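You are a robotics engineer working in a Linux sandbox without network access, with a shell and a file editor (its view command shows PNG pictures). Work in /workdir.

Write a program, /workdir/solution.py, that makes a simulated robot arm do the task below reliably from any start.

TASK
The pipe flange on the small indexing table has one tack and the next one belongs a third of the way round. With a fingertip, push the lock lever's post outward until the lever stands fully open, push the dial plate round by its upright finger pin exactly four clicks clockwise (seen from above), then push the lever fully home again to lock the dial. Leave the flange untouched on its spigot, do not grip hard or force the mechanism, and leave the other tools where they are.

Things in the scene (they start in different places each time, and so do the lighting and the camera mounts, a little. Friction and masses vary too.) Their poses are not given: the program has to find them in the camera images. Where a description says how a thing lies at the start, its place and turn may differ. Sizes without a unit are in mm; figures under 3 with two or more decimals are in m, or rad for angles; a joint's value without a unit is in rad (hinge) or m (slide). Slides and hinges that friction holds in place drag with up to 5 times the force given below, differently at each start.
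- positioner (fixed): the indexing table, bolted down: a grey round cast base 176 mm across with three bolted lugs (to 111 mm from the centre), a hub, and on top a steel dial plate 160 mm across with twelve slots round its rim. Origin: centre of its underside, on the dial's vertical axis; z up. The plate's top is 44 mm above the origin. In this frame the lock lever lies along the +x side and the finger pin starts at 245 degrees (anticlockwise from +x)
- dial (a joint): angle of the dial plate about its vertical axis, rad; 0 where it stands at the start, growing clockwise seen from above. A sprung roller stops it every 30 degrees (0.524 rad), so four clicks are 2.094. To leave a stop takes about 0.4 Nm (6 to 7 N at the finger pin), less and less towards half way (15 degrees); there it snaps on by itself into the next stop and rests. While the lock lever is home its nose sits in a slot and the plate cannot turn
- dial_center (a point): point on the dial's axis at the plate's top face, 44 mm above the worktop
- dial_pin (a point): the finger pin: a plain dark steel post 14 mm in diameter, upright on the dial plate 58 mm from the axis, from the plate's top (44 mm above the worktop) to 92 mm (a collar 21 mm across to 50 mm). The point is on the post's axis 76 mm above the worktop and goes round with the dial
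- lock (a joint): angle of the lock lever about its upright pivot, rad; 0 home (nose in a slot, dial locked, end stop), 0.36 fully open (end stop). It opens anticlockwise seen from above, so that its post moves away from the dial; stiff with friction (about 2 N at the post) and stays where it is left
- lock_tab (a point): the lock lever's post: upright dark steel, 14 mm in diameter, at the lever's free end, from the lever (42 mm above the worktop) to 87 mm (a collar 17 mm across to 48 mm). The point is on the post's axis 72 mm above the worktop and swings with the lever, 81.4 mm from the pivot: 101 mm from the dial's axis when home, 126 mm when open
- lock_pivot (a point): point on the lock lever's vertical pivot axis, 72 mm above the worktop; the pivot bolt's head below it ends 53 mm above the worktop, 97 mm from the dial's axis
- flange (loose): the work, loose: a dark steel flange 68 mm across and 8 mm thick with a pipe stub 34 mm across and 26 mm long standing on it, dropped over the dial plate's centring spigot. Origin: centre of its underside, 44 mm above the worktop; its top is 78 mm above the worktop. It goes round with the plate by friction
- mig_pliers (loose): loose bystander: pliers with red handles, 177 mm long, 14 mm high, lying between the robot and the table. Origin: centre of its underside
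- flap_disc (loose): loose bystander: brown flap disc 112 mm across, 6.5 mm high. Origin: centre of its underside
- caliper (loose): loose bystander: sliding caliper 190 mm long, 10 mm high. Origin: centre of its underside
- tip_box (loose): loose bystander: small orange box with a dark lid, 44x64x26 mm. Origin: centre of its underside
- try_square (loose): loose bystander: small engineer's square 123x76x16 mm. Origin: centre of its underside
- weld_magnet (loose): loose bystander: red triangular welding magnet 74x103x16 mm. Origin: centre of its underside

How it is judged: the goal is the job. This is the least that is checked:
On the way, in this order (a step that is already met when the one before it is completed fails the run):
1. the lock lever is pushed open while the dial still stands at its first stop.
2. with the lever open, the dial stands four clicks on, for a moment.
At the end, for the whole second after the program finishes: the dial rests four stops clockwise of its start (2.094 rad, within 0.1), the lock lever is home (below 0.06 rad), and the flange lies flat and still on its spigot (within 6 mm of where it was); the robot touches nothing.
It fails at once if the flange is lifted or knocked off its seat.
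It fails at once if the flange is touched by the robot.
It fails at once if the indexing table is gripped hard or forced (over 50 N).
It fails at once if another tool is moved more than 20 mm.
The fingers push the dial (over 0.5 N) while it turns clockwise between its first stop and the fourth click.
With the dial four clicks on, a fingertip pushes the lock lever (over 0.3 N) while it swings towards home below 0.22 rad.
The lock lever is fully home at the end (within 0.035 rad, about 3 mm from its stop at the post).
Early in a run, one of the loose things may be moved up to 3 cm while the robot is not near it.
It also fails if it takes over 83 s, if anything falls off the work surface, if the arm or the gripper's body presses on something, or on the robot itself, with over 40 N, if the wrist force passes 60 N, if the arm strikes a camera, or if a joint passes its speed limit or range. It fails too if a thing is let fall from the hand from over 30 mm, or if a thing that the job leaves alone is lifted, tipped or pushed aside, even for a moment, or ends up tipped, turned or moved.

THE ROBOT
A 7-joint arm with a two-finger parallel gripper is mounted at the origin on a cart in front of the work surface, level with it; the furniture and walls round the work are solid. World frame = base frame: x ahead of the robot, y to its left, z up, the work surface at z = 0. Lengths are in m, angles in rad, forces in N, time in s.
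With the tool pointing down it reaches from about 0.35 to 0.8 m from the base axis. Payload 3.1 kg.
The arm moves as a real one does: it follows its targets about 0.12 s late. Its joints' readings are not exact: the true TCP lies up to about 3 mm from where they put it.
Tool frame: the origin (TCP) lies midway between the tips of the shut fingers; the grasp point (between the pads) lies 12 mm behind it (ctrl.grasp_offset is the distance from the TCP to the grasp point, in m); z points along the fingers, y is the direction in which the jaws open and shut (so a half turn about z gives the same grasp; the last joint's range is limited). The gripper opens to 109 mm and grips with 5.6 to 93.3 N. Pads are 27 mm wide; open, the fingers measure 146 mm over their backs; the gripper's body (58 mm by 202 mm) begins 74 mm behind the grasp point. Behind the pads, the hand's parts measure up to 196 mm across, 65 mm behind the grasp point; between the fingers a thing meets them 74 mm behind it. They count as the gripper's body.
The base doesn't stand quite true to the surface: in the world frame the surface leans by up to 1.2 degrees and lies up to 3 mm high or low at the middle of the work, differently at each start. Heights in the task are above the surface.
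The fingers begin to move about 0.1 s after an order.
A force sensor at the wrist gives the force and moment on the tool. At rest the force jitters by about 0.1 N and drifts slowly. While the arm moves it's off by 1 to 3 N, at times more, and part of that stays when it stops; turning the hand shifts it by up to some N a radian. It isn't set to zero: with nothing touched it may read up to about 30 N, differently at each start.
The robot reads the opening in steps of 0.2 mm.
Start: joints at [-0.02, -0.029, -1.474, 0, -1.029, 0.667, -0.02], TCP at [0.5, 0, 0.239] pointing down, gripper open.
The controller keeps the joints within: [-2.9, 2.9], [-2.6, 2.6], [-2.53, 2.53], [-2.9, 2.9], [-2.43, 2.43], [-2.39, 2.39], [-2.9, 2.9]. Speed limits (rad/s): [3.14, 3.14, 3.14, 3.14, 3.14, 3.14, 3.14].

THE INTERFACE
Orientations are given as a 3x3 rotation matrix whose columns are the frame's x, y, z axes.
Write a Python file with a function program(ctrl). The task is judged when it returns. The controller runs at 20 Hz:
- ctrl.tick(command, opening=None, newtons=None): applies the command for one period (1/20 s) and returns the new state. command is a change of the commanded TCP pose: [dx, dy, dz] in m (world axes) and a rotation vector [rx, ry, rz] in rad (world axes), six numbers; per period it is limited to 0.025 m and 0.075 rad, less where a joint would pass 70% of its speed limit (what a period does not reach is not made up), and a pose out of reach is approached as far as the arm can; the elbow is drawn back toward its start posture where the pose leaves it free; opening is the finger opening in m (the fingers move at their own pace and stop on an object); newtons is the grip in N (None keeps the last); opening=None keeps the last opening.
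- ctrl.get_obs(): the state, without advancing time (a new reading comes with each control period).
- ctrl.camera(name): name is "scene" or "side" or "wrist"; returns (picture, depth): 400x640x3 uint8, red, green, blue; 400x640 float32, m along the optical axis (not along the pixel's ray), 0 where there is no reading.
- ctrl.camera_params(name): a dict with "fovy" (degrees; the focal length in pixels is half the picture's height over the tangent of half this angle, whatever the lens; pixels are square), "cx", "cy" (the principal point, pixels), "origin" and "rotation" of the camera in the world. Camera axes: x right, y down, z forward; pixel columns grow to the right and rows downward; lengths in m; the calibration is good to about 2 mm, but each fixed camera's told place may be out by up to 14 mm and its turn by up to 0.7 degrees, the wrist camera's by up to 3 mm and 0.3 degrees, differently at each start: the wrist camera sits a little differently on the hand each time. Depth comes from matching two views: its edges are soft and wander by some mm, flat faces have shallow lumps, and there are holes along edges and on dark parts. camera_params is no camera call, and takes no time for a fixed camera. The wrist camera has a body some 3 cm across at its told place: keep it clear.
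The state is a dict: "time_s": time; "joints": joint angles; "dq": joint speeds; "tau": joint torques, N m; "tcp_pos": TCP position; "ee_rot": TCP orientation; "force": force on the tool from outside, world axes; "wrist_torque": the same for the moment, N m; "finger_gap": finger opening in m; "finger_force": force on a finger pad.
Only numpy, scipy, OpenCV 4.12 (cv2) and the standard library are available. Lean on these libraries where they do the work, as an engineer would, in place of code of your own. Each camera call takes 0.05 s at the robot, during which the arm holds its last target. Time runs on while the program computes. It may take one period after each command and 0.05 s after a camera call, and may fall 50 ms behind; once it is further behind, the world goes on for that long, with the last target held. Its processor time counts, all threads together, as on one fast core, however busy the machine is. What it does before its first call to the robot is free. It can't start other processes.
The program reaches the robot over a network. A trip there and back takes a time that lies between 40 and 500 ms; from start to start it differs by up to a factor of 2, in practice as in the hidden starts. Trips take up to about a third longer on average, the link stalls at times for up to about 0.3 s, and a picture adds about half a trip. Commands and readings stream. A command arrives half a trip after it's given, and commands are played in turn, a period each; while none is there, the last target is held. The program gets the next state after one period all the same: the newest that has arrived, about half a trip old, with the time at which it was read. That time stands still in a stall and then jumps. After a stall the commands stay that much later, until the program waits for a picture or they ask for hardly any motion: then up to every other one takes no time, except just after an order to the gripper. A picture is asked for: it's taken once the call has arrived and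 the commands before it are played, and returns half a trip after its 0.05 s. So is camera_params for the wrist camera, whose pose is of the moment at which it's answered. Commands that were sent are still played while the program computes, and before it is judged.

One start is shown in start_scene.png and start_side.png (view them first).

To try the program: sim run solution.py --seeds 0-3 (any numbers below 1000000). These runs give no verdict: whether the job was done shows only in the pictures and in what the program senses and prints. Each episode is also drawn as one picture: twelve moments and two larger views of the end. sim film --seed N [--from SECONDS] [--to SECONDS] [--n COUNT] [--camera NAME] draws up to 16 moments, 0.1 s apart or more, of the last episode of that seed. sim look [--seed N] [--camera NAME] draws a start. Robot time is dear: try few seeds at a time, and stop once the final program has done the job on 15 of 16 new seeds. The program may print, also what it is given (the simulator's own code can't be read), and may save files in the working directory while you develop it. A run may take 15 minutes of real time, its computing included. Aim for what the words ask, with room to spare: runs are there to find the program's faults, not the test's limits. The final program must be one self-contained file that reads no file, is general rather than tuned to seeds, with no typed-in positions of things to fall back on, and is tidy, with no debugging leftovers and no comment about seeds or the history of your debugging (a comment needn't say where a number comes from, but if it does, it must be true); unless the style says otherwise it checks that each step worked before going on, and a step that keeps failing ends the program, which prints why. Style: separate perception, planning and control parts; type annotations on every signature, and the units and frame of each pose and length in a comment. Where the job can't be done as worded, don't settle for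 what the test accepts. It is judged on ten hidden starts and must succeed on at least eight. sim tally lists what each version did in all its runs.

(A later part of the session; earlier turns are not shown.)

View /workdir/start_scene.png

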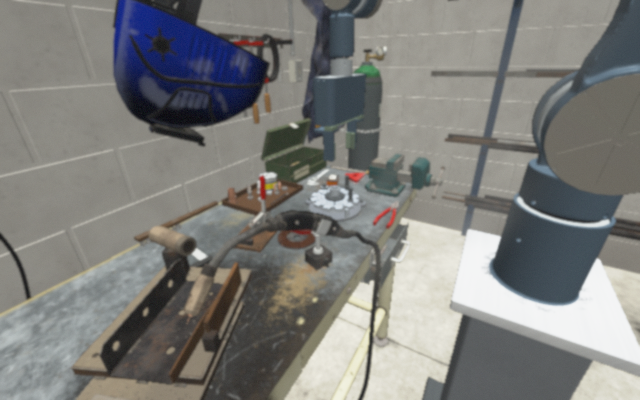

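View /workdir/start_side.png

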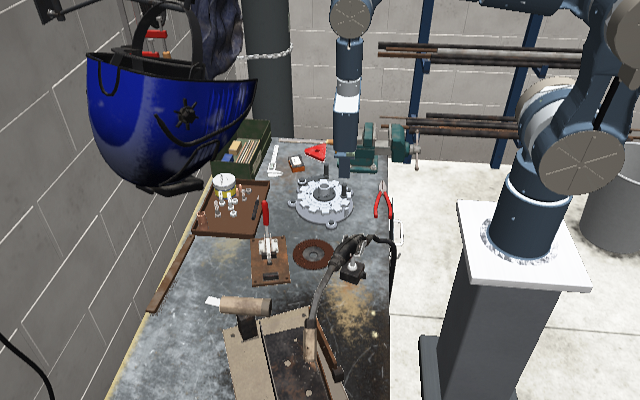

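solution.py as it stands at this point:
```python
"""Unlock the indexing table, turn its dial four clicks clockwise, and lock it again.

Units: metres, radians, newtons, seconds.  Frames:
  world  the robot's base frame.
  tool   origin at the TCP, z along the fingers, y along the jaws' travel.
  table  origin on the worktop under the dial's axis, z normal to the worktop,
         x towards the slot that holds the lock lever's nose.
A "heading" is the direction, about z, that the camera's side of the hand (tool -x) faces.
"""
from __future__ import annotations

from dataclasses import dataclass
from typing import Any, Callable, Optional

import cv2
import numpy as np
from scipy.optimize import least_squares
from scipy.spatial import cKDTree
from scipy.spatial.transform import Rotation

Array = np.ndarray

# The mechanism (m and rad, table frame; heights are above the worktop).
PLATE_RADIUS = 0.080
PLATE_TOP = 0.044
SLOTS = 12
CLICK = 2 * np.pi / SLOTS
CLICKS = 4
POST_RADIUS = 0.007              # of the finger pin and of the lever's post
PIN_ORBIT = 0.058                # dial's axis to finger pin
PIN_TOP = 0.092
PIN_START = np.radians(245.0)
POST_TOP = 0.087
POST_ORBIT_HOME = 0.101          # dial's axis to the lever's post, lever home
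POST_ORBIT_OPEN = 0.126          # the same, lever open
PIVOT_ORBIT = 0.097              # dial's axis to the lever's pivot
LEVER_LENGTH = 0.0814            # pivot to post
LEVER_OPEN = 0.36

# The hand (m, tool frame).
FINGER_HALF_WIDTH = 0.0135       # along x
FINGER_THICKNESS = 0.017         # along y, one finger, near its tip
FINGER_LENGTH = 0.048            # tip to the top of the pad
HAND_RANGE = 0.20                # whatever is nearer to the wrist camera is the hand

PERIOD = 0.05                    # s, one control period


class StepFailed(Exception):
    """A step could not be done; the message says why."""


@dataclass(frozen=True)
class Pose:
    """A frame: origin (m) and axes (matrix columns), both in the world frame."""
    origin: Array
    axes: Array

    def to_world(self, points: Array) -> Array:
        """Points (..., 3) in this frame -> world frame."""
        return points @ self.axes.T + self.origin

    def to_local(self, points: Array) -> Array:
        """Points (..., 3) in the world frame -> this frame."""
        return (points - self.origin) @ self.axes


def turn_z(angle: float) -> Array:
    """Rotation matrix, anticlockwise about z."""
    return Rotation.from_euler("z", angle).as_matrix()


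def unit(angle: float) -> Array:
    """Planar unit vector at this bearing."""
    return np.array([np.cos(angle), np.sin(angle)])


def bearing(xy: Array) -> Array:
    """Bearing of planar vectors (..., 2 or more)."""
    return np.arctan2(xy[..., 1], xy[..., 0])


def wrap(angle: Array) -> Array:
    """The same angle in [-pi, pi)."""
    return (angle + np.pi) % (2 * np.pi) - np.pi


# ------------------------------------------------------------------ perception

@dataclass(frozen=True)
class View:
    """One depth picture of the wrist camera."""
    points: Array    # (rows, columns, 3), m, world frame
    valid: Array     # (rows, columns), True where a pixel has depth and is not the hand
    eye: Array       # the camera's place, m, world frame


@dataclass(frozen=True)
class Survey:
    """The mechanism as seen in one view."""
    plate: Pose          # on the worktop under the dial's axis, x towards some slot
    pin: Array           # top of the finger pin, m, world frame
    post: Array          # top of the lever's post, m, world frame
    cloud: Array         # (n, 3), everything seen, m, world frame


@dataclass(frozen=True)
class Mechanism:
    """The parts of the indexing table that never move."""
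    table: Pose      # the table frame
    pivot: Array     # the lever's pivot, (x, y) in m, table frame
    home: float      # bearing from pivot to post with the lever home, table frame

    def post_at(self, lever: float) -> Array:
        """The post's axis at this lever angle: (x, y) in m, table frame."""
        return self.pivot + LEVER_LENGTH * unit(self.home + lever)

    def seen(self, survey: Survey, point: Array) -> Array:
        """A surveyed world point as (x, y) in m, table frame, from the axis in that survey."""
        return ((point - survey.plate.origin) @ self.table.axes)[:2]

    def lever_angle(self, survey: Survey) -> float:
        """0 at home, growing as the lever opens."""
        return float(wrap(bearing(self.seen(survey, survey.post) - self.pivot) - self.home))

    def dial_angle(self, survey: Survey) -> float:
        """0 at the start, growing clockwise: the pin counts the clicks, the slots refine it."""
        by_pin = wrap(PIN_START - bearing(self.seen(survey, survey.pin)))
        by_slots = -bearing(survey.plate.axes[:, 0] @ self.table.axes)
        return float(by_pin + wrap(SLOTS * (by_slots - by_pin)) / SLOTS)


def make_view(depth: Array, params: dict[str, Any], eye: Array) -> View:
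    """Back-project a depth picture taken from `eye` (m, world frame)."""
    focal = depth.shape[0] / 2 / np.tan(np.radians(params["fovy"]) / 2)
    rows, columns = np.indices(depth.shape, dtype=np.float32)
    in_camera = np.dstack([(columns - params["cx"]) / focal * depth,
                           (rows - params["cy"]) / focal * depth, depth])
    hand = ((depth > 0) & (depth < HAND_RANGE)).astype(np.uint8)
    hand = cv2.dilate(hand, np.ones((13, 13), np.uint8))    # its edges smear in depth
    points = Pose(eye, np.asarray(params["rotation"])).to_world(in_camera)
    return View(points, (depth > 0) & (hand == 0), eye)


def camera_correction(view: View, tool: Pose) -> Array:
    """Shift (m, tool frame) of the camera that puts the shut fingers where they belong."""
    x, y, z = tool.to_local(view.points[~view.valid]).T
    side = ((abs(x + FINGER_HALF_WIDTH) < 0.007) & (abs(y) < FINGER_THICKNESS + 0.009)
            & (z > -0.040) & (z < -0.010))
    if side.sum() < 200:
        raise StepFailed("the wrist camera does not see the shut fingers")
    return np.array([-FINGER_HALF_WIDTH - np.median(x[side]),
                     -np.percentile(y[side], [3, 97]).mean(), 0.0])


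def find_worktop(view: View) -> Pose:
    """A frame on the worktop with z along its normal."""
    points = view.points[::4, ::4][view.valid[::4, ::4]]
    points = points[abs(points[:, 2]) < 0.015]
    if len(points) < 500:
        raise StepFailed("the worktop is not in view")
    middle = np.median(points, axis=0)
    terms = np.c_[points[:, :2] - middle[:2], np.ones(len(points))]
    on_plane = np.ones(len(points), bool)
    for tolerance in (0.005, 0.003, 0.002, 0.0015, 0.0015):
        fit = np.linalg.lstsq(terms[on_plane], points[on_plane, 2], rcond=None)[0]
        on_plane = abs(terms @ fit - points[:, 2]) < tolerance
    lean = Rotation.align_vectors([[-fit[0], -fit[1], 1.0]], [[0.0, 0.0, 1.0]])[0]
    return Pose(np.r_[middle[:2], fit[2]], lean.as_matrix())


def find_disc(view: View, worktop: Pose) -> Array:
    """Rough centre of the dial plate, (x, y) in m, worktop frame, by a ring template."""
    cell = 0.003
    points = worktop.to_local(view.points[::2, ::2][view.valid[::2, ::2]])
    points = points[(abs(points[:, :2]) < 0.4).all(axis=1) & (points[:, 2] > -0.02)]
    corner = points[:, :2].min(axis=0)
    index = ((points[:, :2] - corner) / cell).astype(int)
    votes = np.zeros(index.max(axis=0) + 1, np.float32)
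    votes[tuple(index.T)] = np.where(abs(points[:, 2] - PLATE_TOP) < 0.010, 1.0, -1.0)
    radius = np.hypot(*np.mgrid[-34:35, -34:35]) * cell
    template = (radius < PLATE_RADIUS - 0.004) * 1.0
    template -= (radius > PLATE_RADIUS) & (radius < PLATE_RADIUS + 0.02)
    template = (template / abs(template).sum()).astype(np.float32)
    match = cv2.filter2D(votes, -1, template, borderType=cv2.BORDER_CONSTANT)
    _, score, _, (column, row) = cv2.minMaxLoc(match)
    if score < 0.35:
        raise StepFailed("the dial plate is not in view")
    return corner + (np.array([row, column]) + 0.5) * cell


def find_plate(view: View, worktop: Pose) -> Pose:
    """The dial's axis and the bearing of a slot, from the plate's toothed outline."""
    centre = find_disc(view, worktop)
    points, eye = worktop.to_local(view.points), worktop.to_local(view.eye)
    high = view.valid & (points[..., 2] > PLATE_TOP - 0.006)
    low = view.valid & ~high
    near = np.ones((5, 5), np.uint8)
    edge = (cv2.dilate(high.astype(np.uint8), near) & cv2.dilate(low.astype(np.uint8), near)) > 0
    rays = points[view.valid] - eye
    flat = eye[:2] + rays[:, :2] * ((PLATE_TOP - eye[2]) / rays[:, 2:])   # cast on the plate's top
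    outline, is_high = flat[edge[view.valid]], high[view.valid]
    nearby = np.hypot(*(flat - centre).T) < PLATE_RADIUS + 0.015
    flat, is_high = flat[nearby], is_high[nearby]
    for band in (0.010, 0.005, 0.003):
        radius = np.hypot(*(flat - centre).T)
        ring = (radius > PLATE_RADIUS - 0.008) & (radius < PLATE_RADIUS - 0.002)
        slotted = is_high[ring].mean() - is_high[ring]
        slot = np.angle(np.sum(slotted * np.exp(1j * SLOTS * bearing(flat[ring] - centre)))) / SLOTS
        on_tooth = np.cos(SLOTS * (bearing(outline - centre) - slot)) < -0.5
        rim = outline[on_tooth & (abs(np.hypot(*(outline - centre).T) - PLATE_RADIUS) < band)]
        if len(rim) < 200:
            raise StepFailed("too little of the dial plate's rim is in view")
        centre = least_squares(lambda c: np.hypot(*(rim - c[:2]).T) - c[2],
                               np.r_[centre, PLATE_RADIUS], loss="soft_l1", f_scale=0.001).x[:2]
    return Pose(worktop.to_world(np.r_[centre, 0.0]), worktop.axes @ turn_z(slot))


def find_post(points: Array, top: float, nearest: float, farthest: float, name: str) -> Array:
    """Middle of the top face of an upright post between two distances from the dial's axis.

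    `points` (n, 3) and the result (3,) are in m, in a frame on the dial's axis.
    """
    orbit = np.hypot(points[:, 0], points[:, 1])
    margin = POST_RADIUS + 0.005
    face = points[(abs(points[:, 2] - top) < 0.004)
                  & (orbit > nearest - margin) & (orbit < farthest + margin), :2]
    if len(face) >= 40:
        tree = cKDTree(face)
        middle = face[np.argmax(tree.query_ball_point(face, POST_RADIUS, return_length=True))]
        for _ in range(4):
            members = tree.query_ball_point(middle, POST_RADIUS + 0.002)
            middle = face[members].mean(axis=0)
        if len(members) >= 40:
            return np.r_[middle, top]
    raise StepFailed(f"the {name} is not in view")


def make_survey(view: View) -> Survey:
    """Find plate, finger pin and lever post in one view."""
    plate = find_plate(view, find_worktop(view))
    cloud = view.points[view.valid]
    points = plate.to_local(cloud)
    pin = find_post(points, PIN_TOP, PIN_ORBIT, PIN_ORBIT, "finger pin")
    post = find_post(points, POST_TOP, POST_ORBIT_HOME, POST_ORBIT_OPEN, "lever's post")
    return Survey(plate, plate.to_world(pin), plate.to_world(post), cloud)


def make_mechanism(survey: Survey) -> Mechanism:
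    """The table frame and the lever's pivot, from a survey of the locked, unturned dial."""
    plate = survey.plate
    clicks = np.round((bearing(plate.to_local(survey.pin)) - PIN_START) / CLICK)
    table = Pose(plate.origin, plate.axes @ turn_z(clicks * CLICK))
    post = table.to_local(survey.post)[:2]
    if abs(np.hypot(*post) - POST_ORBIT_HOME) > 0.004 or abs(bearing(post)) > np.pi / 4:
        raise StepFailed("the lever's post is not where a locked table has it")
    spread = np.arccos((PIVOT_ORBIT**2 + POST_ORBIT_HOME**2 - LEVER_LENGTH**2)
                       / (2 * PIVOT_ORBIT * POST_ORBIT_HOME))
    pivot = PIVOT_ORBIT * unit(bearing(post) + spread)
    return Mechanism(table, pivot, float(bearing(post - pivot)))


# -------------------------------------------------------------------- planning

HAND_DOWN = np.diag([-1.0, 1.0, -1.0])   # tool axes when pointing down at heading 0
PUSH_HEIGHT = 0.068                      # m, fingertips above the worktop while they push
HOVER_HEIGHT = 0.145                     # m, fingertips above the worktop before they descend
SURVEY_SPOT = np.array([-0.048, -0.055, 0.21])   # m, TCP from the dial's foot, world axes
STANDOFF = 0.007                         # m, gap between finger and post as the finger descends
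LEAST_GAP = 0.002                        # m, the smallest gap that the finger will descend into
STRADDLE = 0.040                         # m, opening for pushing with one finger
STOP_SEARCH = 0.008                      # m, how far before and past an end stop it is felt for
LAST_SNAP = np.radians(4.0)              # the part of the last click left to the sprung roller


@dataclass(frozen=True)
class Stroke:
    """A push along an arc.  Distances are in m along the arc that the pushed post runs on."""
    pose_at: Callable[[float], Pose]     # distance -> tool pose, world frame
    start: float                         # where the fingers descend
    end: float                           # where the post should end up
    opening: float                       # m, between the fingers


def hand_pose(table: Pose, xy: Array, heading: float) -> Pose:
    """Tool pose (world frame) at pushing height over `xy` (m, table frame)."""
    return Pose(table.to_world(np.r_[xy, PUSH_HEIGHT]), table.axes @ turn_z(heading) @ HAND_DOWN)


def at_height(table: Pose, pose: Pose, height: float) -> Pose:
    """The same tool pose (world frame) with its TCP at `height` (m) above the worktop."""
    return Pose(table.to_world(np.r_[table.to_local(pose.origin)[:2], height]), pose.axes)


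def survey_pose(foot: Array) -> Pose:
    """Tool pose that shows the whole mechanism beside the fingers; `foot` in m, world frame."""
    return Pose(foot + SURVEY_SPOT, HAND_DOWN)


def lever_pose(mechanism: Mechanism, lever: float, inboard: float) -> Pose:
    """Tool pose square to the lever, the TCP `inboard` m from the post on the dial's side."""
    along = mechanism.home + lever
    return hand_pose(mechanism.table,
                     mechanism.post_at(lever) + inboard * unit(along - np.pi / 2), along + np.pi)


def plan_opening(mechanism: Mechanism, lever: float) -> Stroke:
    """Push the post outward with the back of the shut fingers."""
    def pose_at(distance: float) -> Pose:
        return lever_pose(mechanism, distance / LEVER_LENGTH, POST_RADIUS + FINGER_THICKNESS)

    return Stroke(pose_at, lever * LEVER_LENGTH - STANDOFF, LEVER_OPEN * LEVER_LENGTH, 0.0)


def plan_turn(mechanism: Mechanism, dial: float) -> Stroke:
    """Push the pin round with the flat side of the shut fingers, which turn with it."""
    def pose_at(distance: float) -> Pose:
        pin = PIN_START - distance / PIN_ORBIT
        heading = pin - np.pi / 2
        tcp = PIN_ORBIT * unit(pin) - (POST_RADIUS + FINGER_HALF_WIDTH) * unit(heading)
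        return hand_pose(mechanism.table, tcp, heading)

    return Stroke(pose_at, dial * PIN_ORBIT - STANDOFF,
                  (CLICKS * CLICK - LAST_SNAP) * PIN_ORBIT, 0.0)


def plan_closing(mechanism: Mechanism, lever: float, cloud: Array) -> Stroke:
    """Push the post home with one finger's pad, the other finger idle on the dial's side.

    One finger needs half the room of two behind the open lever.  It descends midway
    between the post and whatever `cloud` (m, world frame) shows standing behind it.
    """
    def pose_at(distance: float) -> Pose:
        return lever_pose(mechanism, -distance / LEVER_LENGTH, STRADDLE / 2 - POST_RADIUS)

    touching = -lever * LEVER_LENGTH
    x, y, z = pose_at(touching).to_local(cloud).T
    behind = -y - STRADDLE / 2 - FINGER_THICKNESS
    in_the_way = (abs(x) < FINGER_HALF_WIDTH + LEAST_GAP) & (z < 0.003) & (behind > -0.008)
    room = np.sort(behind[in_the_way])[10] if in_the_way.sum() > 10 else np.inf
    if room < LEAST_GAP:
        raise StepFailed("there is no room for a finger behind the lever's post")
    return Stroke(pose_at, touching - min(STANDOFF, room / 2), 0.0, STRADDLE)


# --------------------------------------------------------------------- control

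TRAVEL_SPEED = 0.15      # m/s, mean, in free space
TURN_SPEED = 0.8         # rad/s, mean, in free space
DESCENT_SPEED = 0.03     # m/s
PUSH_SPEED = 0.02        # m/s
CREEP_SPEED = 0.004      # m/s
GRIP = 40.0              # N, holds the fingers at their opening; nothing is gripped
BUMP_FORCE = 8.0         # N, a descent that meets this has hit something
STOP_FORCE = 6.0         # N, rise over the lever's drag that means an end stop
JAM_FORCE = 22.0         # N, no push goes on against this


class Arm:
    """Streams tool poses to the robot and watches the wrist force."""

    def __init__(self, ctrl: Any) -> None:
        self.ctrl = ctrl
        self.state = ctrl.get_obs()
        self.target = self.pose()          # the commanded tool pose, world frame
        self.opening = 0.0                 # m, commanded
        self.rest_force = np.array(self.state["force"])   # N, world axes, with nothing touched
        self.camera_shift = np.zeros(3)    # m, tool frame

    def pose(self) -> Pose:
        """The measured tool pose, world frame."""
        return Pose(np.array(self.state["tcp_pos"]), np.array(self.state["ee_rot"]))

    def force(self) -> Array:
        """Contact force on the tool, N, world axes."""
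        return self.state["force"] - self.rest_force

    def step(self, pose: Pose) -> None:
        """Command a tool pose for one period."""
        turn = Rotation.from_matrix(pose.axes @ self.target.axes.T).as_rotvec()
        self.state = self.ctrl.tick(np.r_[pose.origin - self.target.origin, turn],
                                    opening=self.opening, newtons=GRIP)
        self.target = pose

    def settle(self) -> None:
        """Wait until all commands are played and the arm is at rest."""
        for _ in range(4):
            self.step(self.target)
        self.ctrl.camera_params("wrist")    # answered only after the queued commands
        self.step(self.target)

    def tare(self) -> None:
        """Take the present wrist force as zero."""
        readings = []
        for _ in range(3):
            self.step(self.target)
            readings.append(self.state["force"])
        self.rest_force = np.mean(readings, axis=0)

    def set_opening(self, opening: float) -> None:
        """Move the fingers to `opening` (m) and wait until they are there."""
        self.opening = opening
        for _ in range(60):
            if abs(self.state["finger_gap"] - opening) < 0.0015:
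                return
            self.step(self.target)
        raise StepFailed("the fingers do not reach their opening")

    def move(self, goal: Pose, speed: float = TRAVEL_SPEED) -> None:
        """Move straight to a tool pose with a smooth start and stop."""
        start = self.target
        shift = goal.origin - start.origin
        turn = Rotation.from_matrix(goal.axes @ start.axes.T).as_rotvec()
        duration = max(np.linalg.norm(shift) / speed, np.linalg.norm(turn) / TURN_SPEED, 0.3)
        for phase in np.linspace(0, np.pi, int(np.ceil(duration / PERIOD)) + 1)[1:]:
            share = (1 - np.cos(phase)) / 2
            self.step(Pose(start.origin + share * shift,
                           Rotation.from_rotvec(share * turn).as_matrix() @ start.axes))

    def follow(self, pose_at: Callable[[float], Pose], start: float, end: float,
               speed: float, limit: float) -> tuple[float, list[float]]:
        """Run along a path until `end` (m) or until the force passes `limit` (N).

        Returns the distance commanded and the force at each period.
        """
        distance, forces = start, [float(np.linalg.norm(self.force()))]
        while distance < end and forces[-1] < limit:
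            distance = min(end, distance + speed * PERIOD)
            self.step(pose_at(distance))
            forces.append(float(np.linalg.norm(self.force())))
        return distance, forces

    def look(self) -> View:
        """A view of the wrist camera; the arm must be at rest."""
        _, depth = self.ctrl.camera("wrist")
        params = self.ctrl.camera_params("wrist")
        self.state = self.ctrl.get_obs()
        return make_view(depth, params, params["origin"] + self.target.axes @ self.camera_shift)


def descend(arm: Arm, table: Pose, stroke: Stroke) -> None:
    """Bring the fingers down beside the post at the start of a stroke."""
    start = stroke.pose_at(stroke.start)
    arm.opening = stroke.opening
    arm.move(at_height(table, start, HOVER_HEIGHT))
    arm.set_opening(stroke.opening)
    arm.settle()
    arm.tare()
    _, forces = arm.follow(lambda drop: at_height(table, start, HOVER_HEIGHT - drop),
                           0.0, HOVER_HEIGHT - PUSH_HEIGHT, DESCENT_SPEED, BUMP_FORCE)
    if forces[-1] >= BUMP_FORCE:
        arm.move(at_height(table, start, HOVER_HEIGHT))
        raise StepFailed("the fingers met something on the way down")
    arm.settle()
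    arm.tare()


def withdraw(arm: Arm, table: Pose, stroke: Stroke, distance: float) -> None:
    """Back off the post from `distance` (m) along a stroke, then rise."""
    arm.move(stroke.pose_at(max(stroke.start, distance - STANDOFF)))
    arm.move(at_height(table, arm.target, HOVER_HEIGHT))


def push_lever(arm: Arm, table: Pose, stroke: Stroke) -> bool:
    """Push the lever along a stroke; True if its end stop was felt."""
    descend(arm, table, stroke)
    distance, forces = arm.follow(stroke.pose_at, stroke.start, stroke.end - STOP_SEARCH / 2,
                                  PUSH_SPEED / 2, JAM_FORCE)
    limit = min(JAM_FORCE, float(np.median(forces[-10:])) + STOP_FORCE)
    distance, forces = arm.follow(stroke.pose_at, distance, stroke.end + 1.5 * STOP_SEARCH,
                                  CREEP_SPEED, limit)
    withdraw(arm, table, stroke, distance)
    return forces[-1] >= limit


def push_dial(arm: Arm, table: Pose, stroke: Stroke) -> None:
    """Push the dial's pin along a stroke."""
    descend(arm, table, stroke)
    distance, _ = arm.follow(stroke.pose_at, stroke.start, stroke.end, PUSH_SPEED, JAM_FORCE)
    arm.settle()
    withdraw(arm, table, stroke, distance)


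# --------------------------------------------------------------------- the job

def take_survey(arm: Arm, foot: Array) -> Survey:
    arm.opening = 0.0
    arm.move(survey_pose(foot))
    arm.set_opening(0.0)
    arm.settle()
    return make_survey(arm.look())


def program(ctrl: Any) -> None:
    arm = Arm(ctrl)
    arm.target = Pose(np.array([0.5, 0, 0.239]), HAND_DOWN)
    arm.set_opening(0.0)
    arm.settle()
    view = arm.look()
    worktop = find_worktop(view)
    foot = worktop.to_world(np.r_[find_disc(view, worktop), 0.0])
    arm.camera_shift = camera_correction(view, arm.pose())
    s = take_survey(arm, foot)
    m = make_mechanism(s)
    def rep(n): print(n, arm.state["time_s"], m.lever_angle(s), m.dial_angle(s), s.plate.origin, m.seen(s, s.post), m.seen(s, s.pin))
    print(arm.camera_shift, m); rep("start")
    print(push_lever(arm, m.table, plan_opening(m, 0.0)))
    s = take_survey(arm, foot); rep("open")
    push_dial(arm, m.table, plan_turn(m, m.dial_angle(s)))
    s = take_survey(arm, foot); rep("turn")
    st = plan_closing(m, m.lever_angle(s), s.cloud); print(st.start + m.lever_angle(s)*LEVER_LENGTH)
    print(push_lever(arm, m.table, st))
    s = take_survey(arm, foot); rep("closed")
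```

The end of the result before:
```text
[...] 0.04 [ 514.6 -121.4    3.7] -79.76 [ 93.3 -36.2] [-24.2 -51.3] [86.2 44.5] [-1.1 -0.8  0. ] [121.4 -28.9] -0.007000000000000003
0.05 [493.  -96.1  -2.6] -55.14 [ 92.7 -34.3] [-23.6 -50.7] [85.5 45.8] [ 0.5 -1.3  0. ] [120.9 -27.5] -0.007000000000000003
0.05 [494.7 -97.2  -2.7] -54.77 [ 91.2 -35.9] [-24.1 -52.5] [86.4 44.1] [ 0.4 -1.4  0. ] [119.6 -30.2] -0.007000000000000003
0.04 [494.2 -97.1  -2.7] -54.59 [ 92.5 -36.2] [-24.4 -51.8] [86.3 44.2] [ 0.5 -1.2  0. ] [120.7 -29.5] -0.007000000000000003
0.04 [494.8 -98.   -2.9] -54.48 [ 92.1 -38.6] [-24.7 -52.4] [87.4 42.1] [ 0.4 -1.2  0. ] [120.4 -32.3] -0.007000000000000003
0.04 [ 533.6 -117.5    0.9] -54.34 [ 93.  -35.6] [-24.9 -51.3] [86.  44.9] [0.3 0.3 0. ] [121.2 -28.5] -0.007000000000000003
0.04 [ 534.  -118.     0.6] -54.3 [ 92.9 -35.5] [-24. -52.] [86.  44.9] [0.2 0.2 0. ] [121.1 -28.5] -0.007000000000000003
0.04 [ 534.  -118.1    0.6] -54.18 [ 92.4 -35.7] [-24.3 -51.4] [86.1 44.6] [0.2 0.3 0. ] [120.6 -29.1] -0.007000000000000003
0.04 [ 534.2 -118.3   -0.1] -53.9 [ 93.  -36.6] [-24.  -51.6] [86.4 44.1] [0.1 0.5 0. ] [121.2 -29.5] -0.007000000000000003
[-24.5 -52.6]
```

```bash
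cd /workdir; cat > ov.py <<'E'
from solution import *
import glob,pickle,sys
def proj(X,p):
    C=(X-p['origin'])@p['rotation']; f=200/np.tan(np.radians(p['fovy'])/2); return C[...,:2]/C[...,2:]*f+[p['cx'],p['cy']]
def crop(rgb,d,p,s,pt):
    c=proj(pt,p); u,v=(c.astype(int)-22).clip(0); Z=7; out=[]
    H=s.plate.to_local(make_view(d,p,p['origin']).points)[...,2]; hm=cv2.applyColorMap(np.clip((H-.06)/.035*255,0,255).astype('u1'),cv2.COLORMAP_TURBO)
    for im in (rgb[...,::-1],hm):
        im=cv2.resize(im[v:v+44,u:u+44],(44*Z,44*Z),interpolation=cv2.INTER_CUBIC)
        a=np.linspace(0,6.3,40); q=(proj(pt+np.c_[np.cos(a),np.sin(a),0*a]*.007,p)-[u,v]+.5)*Z
        cv2.polylines(im,[q.astype('i4')],1,(255,0,255)); out.append(im)
    return np.hstack(out)
if __name__=='__main__':
  rows=[]
  for fn in sorted(glob.glob('data/q_*.pkl'))[:2]:
   for n,rgb,d,p,o in pickle.load(open(fn,'rb'))[1::2]:
    s=make_survey(make_view(d,p,p['origin'])); rows.append(np.hstack([crop(rgb,d,p,s,s.post),crop(rgb,d,p,s,s.pin)]))
  cv2.imwrite('m.png',np.vstack(rows))
E
python3 ov.py; cat solution.py wrap.txt > dev.py; sim run dev.py --seeds 1
```

View /workdir/m.png

```text
seed 1: ran (46.64 s, 0.27 s of it while the program computed)
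  peaks (forces smoothed over 0.04 s; joint_speed as a share of its limit): {'wrist_N': 19.64, 'joint_speed': 0.4}
  printed:
    [-0.00111631 -0.0034202   0.        ] Mechanism(table=Pose(origin=array([ 0.5752098 , -0.08374021, -0.00080304]), axes=array([[ 0.71728588,  0.69655435,  0.01769174],
           [-0.69668847,  0.71737074,  0.00209676],
           [-0.01123103, -0.01382961,  0.99984129]])), pivot=array([0.08594075, 0.04497985]), home=-1.4898392987235554)
    start 2.8 0.0 8.135853102331225e-16 [ 0.5752098  -0.08374021 -0.00080304] [ 0.09245007 -0.03524901] [-0.02340636 -0.05137832]
    True
    open 16.3167 0.3642695177358908 0.0008010451944108574 [ 0.5745432  -0.08326429 -0.00151547] [ 0.121192   -0.02889406] [-0.02327681 -0.05147278]
    turn 31.4083 0.36697141269761424 2.100502326979153 [ 0.57447112 -0.08299899 -0.00118618] [ 0.12103661 -0.02806003] [-0.03174697  0.04660279]
    -0.006999999999999999
    True
    closed 45.2167 -0.0025513842523841035 2.10090536649068 [ 0.57529011 -0.08400616 -0.00132736] [ 0.0922824  -0.03573687] [-0.03209031  0.04704149]
    data/r_218408708.pkl
seed 1 drawn, picture: /workdir/pics/film_5_1.png
1 run
```

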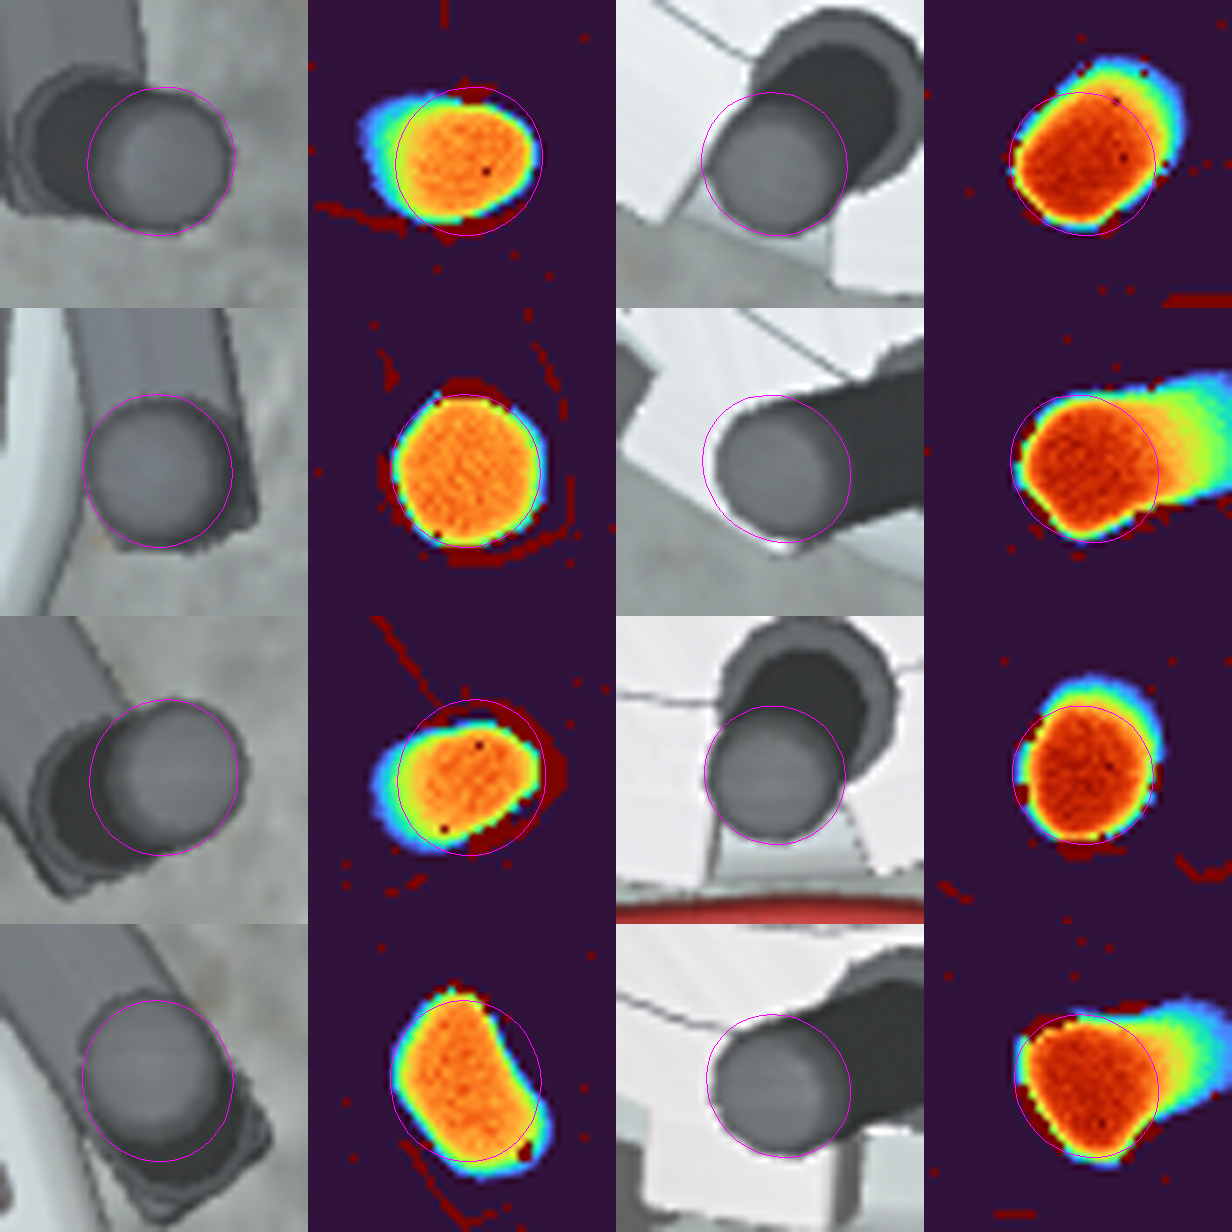

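```bash
cd /workdir; cat > pl.py <<'E'
import numpy as np,cv2,pickle,sys,glob
fs=sys.argv[1:] or sorted(glob.glob('data/r_*'))[-1:]
ims=[]
for fn in fs:
    log,pics=pickle.load(open(fn,'rb')); W=1500; Hh=900//len(fs) if len(fs)>1 else 600; Hh=max(Hh,240)
    im=np.full((Hh,W,3),255,'u1'); n=len(log); x=np.arange(n)*W/n; S=Hh/32; y0=Hh-S*2
    for k in range(0,30,5): cv2.line(im,(0,int(y0-k*S)),(W,int(y0-k*S)),(210,)*3); cv2.putText(im,str(k),(0,int(y0-k*S)),0,.4,(0,0,0))
    F=np.array([l[1]['force']-l[4] for l in log]); E=np.array([l[5]-l[1]['tcp_pos'] for l in log])*1e3
    for y,c in ((np.hypot(F[:,0],F[:,1]),(0,0,255)),(F[:,2],(0,160,0)),(np.linalg.norm(E,axis=1).clip(0,29),(255,120,0)),(np.array([l[1]['finger_force'] for l in log]),(200,0,200))):
        cv2.polylines(im,[np.c_[x,y0-y*S].astype('i4')],0,c,1,cv2.LINE_AA)
    last=None;k=0
    for i,l in enumerate(log):
        if l[2:4]!=last and l[2]=='follow': cv2.putText(im,'%s %.0f'%(l[3][:10],l[1]['time_s']),(int(x[i]),12+k%2*12),0,.4,(0,0,0)); k+=1; cv2.line(im,(int(x[i]),0),(int(x[i]),Hh),(210,)*3)
        last=l[2:4]
    ims.append(im)
cv2.imwrite('m.png',np.vstack(ims))
E
python3 pl.py; python3 - <<'E'
import pickle,glob,numpy as np
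np.set_printoptions(precision=1,suppress=True,linewidth=150)
log,_=pickle.load(open(sorted(glob.glob('/workdir/data/r_*'))[-1],'rb'))
for i,l in enumerate(log):
    if i%2==0 and (l[3]=='push_lever' and l[2]=='follow' or l[3]=='withdraw' and log[i-10][3]=='push_lever'):
        o=l[1]; print('%.2f %s d=%.1f'%(o['time_s'],l[3],l[6]*1e3),(l[5]-o['tcp_pos'])@o['ee_rot']*1e3,(o['force']-l[4])@o['ee_rot'],round(o['finger_force'],1),round(o['finger_gap']*1e3,1))
E
```

View /workdir/m.png

```bash
cd /workdir; sim film --seed 1 --from 7 --to 43 --n 16 --camera wrist
```

```text
7.53 push_lever d=-6.0 [ 0.3 -0.9 -0.6] [-0.2 -0.   0. ] 0.0 0.5
7.62 push_lever d=-5.0 [ 0.4 -2.2 -0.9] [-0.2  0.5  0.5] 0.0 0.5
7.73 push_lever d=-4.0 [ 0.6 -1.8 -0.6] [-0.2 -0.1 -0.4] 0.0 0.5
7.83 push_lever d=-3.0 [ 0.7 -1.5 -0.5] [-0.6  0.2 -0.3] 0.0 0.5
7.93 push_lever d=-2.0 [ 0.6 -1.7 -0.6] [-0.2 -0.1 -0.1] 0.0 0.5
8.03 push_lever d=-1.0 [ 0.5 -1.8 -0.6] [-0.4  0.2  0.1] 0.0 0.5
8.12 push_lever d=0.0 [ 0.6 -1.8 -0.6] [-0.6 -0.1  0. ] 0.0 0.5
8.23 push_lever d=1.0 [ 0.6 -1.8 -0.5] [-0.7  0.4  0.4] 0.0 0.5
8.32 push_lever d=2.0 [ 0.6 -1.9 -0.5] [-0.6  0.2  0.1] 0.3 0.5
8.43 push_lever d=3.0 [ 0.6 -2.9 -0.6] [-1.5  2.6 -1.3] 1.2 0.5
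8.53 push_lever d=4.0 [ 0.7 -3.8 -0.6] [-2.4  5.2 -3. ] 2.5 0.5
8.62 push_lever d=5.0 [ 0.7 -4.8 -0.6] [-3.6  7.5 -4.8] 3.6 0.5
8.72 push_lever d=6.0 [ 0.8 -4.9 -0.6] [-3.4  7.3 -4.6] 3.6 0.5
8.82 push_lever d=7.0 [ 0.8 -4.9 -0.6] [-3.1  7.2 -4.9] 3.6 0.5
8.93 push_lever d=8.0 [ 0.8 -4.9 -0.6] [-3.2  7.5 -4.6] 3.6 0.5
9.03 push_lever d=9.0 [ 0.8 -4.9 -0.6] [-3.3  7.1 -4.8] 3.6 0.5
9.13 push_lever d=10.0 [ 0.8 -4.9 -0.6] [-3.3  7.4 -5.3] 3.6 0.5
9.22 push_lever d=11.0 [ 0.9 -5.1 -0.6] [-3.6  7.3 -5.5] 3.6 0.5
9.32 push_lever d=12.0 [ 0.9 -5.  -0.6] [-3.5  7.6 -5.5] 3.6 0.5
9.43 push_lever d=13.0 [ 0.9 -5.  -0.6] [-3.5  7.4 -5.4] 3.6 0.5
9.53 push_lever d=14.0 [ 0.9 -5.1 -0.6] [-3.5  7.6 -5.6] 3.7 0.5
9.62 push_lever d=15.0 [ 0.9 -5.1 -0.6] [-3.5  7.4 -5.9] 3.7 0.5
9.73 push_lever d=16.0 [ 0.9 -5.  -0.6] [-3.7  7.4 -6. ] 3.7 0.5
9.83 push_lever d=17.0 [ 0.9 -5.1 -0.6] [-3.5  7.4 -5.9] 3.7 0.5
9.93 push_lever d=18.0 [ 0.9 -5.1 -0.6] [-3.7  7.5 -5.8] 3.7 0.5
10.03 push_lever d=19.0 [ 0.9 -5.1 -0.6] [-3.6  7.3 -6. ] 3.7 0.5
10.12 push_lever d=20.0 [ 1.  -5.3 -0.6] [-3.6  7.4 -6.3] 3.7 0.5
10.22 push_lever d=21.0 [ 1.  -5.2 -0.6] [-3.6  7.3 -6.2] 3.7 0.5
10.33 push_lever d=22.0 [ 1.  -5.1 -0.7] [-3.6  7.3 -6.3] 3.7 0.5
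10.43 push_lever d=23.0 [ 1.  -5.1 -0.6] [-3.8  7.5 -6.9] 3.7 0.5
10.53 push_lever d=24.0 [ 1.  -5.2 -0.6] [-3.8  7.5 -6.3] 3.7 0.5
10.62 push_lever d=25.0 [ 1.1 -5.3 -0.6] [-3.7  7.1 -6.2] 3.7 0.5
10.73 push_lever d=25.5 [ 0.9 -4.7 -0.7] [-3.7  7.5 -6.7] 3.7 0.5
10.83 push_lever d=25.9 [ 0.8 -4.1 -0.7] [-4.   7.5 -7. ] 3.7 0.5
10.93 push_lever d=26.3 [ 0.8 -4.  -0.6] [-3.8  7.3 -6.9] 3.7 0.5
11.03 push_lever d=26.7 [ 0.8 -4.1 -0.6] [-3.9  7.5 -6.9] 3.7 0.5
11.12 push_lever d=27.1 [ 0.8 -4.1 -0.6] [-3.9  7.4 -6.7] 3.7 0.5
11.23 push_lever d=27.5 [ 0.8 -4.1 -0.6] [-3.6  7.5 -7. ] 3.7 0.5
11.32 push_lever d=27.9 [ 0.8 -4.2 -0.7] [-3.8  7.5 -6.8] 3.7 0.5
11.43 push_lever d=28.3 [ 0.8 -4.1 -0.6] [-3.8  7.4 -6.8] 3.7 0.5
11.53 push_lever d=28.7 [ 0.8 -4.1 -0.7] [-3.6  7.3 -7. ] 3.7 0.5
11.63 push_lever d=29.1 [ 0.8 -4.1 -0.7] [-3.7  7.6 -7. ] 3.7 0.5
11.73 push_lever d=29.5 [ 0.8 -4.1 -0.6] [-3.7  7.4 -6.9] 3.7 0.5
11.83 push_lever d=29.9 [ 0.8 -4.1 -0.7] [-3.6  7.6 -7.2] 3.7 0.5
11.93 push_lever d=30.3 [ 0.9 -4.2 -0.7] [-3.7  7.4 -7.3] 3.7 0.5
12.03 push_lever d=30.7 [ 0.9 -4.2 -0.7] [-3.7  7.2 -7.1] 3.7 0.5
12.13 push_lever d=31.1 [ 0.9 -4.1 -0.7] [-3.7  7.5 -7.1] 3.7 0.5
12.23 push_lever d=31.5 [ 0.9 -4.1 -0.7] [-4.   7.8 -7.4] 3.7 0.5
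12.32 push_lever d=31.9 [ 0.9 -4.2 -0.7] [-3.8  7.4 -7.4] 3.7 0.5
12.43 push_lever d=32.3 [ 0.9 -4.2 -0.7] [-3.7  7.6 -7.6] 3.7 0.5
12.53 push_lever d=32.7 [ 0.9 -4.1 -0.7] [-3.8  7.7 -7.6] 3.7 0.5
12.63 push_lever d=33.1 [ 0.9 -4.1 -0.7] [-4.   7.8 -7.8] 3.7 0.5
12.72 push_lever d=33.5 [ 0.9 -4.2 -0.6] [-3.8  7.8 -7.7] 3.7 0.5
12.82 push_lever d=33.9 [ 0.9 -4.3 -0.7] [-4.   8.  -7.7] 3.8 0.5
12.93 push_lever d=34.3 [ 1.  -4.7 -0.7] [-4.1  8.5 -8.5] 4.2 0.5
13.03 push_lever d=34.7 [ 1.  -5.1 -0.7] [-4.2  9.2 -9.3] 4.6 0.5
13.13 push_lever d=35.1 [ 1.1 -5.5 -0.7] [-4.3  9.9 -9.8] 4.9 0.5
13.23 push_lever d=35.5 [ 1.1 -5.9 -0.7] [ -4.4  10.5 -10.3] 5.2 0.5
13.33 push_lever d=35.9 [ 1.2 -6.3 -0.7] [ -4.7  11.1 -10.8] 5.6 0.5
13.43 withdraw d=nan [ 1.  -6.  -0.7] [ -4.8  11.8 -11.4] 5.9 0.5
13.53 withdraw d=nan [-0.1 -3.  -0.6] [ -5.1  12.3 -12. ] 6.2 0.5
13.62 withdraw d=nan [-0.9 -0.  -0.6] [ -5.6  11.4 -12.6] 5.9 0.5
13.73 withdraw d=nan [-0.9  0.4 -3. ] [-5.3  5.7 -3.9] 2.7 0.5
13.83 withdraw d=nan [ -0.9   0.4 -14.9] [-2.6  1.2  1. ] 0.5 0.5
36.83 push_lever d=-35.9 [-0.2  1.1 -0.6] [ 0.1 -0.3 -0.2] 0.0 40.0
36.93 push_lever d=-34.9 [-0.4  2.1 -1. ] [-0.1 -0.1 -0.1] 0.0 40.0
37.03 push_lever d=-33.9 [-0.5  2.3 -1.1] [ 0.3 -0.1 -0.1] 0.0 40.0
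37.13 push_lever d=-32.9 [-0.6  2.  -0.9] [ 0.  -0.   0.3] 0.0 40.0
37.22 push_lever d=-31.9 [-0.8  2.3 -0.5] [ 0.2 -0.3  0. ] 0.0 40.0
37.33 push_lever d=-30.9 [-0.9  2.  -0.4] [-0.1 -0.  -0. ] 0.0 40.0
37.42 push_lever d=-29.9 [-1.1  2.  -0.4] [-0.3 -0.3 -0.2] 0.0 40.0
37.52 push_lever d=-28.9 [-1.1  2.1 -0.5] [ 0.2 -0.4 -0.2] 0.0 40.0
37.63 push_lever d=-27.9 [-0.7  2.2 -0.4] [ 0.2 -1.2  0.2] 0.3 40.0
37.73 push_lever d=-26.9 [-0.6  3.1 -0.4] [ 0.5 -2.8  1.9] 1.2 40.0
37.81 push_lever d=-25.9 [-0.6  4.1 -0.4] [ 0.6 -4.9  3.6] 2.3 40.0
37.92 push_lever d=-24.9 [-0.4  5.  -0.4] [ 0.5 -7.6  6.1] 3.7 40.0
38.02 push_lever d=-23.9 [-0.4  5.2 -0.4] [ 0.9 -7.6  6.3] 3.7 40.0
38.12 push_lever d=-22.9 [-0.4  5.1 -0.4] [ 0.9 -7.6  6.1] 3.7 40.0
38.23 push_lever d=-21.9 [-0.4  5.1 -0.4] [ 0.8 -8.2  6.6] 3.7 40.0
38.33 push_lever d=-20.9 [-0.4  5.1 -0.4] [ 1.4 -8.1  6.3] 3.7 40.0
38.42 push_lever d=-19.9 [-0.4  5.1 -0.4] [ 1.1 -8.   6.5] 3.7 40.0
38.52 push_lever d=-18.9 [-0.4  5.1 -0.4] [ 1.1 -8.   6.3] 3.7 40.0
38.62 push_lever d=-17.9 [-0.4  5.1 -0.4] [ 1.2 -8.2  6.5] 3.7 40.0
38.73 push_lever d=-16.9 [-0.4  5.1 -0.4] [ 1.4 -7.9  6.4] 3.7 40.0
38.83 push_lever d=-15.9 [-0.4  5.  -0.4] [ 1.5 -8.1  6.6] 3.7 40.0
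38.92 push_lever d=-14.9 [-0.5  5.1 -0.4] [ 1.7 -8.   6.8] 3.7 40.0
38.92 push_lever d=-13.9 [-0.7  6.1 -0.4] [ 1.7 -8.   6.8] 3.7 40.0
38.92 push_lever d=-12.9 [-0.9  7.1 -0.4] [ 1.7 -8.   6.8] 3.7 40.0
39.22 push_lever d=-11.9 [-0.7  5.9 -0.4] [ 1.7 -7.8  6.7] 3.7 40.0
39.33 push_lever d=-10.9 [-0.8  6.9 -0.5] [ 1.1 -8.   6.3] 3.7 40.0
39.42 push_lever d=-9.9 [-0.9  7.2 -0.5] [ 1.8 -8.   6.8] 3.7 40.0
39.53 push_lever d=-8.9 [-0.9  7.  -0.4] [ 1.9 -8.3  6.6] 3.7 40.0
39.62 push_lever d=-7.9 [-0.9  7.1 -0.4] [ 2.  -8.6  6.8] 3.7 40.0
39.73 push_lever d=-6.9 [-0.9  6.9 -0.4] [ 1.8 -8.1  7. ] 3.8 40.0
39.83 push_lever d=-5.9 [-0.9  6.9 -0.4] [ 2.2 -8.1  7. ] 3.8 40.0
39.85 push_lever d=-4.9 [-1.1  7.7 -0.4] [ 2.4 -8.1  6.9] 3.8 40.0
40.02 push_lever d=-4.0 [-0.9  6.8 -0.4] [ 2.4 -8.7  7.1] 3.8 40.0
40.13 push_lever d=-3.6 [-0.8  6.1 -0.4] [ 2.3 -8.3  6.9] 3.8 40.0
40.23 push_lever d=-3.2 [-0.7  5.5 -0.4] [ 2.1 -8.2  6.7] 3.8 40.0
40.33 push_lever d=-2.8 [-0.6  4.9 -0.4] [ 2.6 -8.5  7.1] 3.8 40.0
40.42 push_lever d=-2.4 [-0.6  4.5 -0.4] [ 2.5 -8.5  7. ] 3.8 40.0
40.53 push_lever d=-2.0 [-0.6  4.4 -0.4] [ 2.5 -8.5  7. ] 3.7 40.0
40.63 push_lever d=-1.6 [-0.6  4.4 -0.4] [ 2.6 -8.7  6.9] 3.7 40.0
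40.73 push_lever d=-1.2 [-0.6  4.4 -0.4] [ 2.7 -8.6  7.1] 3.7 40.0
40.83 push_lever d=-0.8 [-0.6  4.4 -0.4] [ 2.4 -8.7  6.9] 3.8 40.0
40.92 push_lever d=-0.4 [-0.6  4.4 -0.4] [ 2.5 -8.7  6.7] 3.8 40.0
41.02 push_lever d=0.0 [-0.6  4.4 -0.4] [ 2.5 -8.7  6.9] 3.8 40.0
41.13 push_lever d=0.4 [-0.6  4.4 -0.4] [ 2.6 -8.8  6.8] 3.8 40.0
41.23 push_lever d=0.8 [-0.6  4.4 -0.4] [ 2.8 -8.9  6.9] 3.8 40.0
41.33 push_lever d=1.2 [-0.6  4.3 -0.4] [ 2.7 -8.6  6.7] 3.8 40.0
41.43 push_lever d=1.6 [-0.6  4.3 -0.4] [ 2.9 -8.4  6.8] 3.8 40.0
41.46 push_lever d=2.0 [-0.7  4.6 -0.4] [ 3.  -8.6  6.4] 3.8 40.0
41.63 push_lever d=2.4 [-0.6  4.3 -0.4] [ 2.9 -8.8  7.1] 3.8 40.0
41.73 push_lever d=2.8 [-0.6  4.3 -0.4] [ 2.9 -8.6  6.8] 3.8 40.0
41.82 push_lever d=3.2 [-0.6  4.4 -0.4] [ 3.1 -8.8  6.6] 3.8 40.0
41.92 push_lever d=3.6 [-0.6  4.3 -0.4] [ 2.8 -8.8  6.8] 3.8 40.0
42.03 push_lever d=4.0 [-0.6  4.4 -0.4] [ 2.7 -9.3  7.4] 4.0 40.0
42.13 push_lever d=4.4 [-0.5  4.8 -0.4] [  3.2 -10.    7.7] 4.4 40.0
42.23 push_lever d=4.8 [-0.5  5.2 -0.4] [  3.1 -10.8   8.4] 4.7 40.0
42.33 push_lever d=5.2 [-0.4  5.6 -0.4] [  2.8 -11.4   9.1] 5.0 40.0
42.42 push_lever d=5.6 [-0.4  6.  -0.4] [  2.8 -12.    9.7] 5.4 40.0
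42.52 push_lever d=6.0 [-0.3  6.4 -0.5] [  2.6 -12.8  10.4] 5.7 40.0
42.62 withdraw d=nan [-0.1  6.1 -0.5] [  2.8 -13.4  10.9] 6.1 40.0
42.73 withdraw d=nan [ 0.4  3.  -0.4] [  2.9 -14.1  11.7] 6.5 40.3
42.83 withdraw d=nan [ 0.9 -0.  -0.4] [  3.  -15.   12.5] 6.8 40.3
42.92 withdraw d=nan [ 1.  -0.6 -2. ] [  3.  -15.5  13. ] 7.1 40.3
43.03 withdraw d=nan [  0.8  -0.7 -13.7] [  4.2 -15.2  13.8] 6.9 40.3
```

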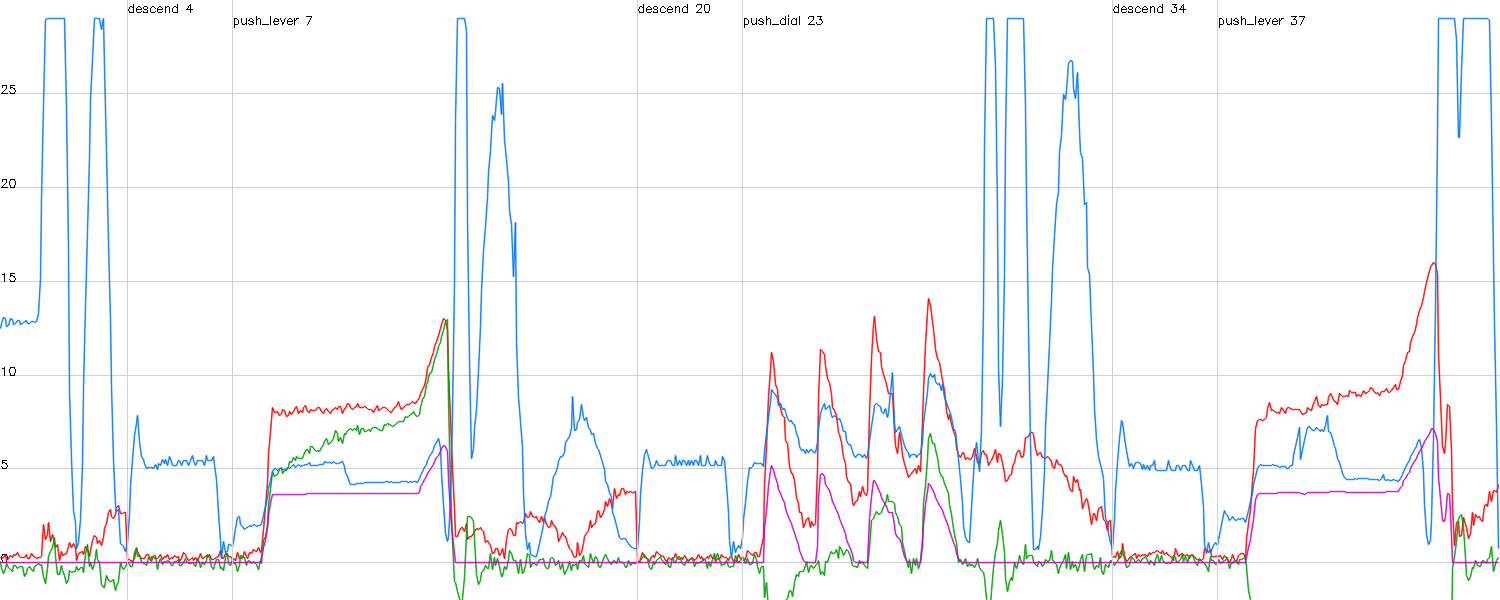

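```text
picture: /workdir/pics/part_0_1.png
```

View /workdir/pics/part_0_1.png

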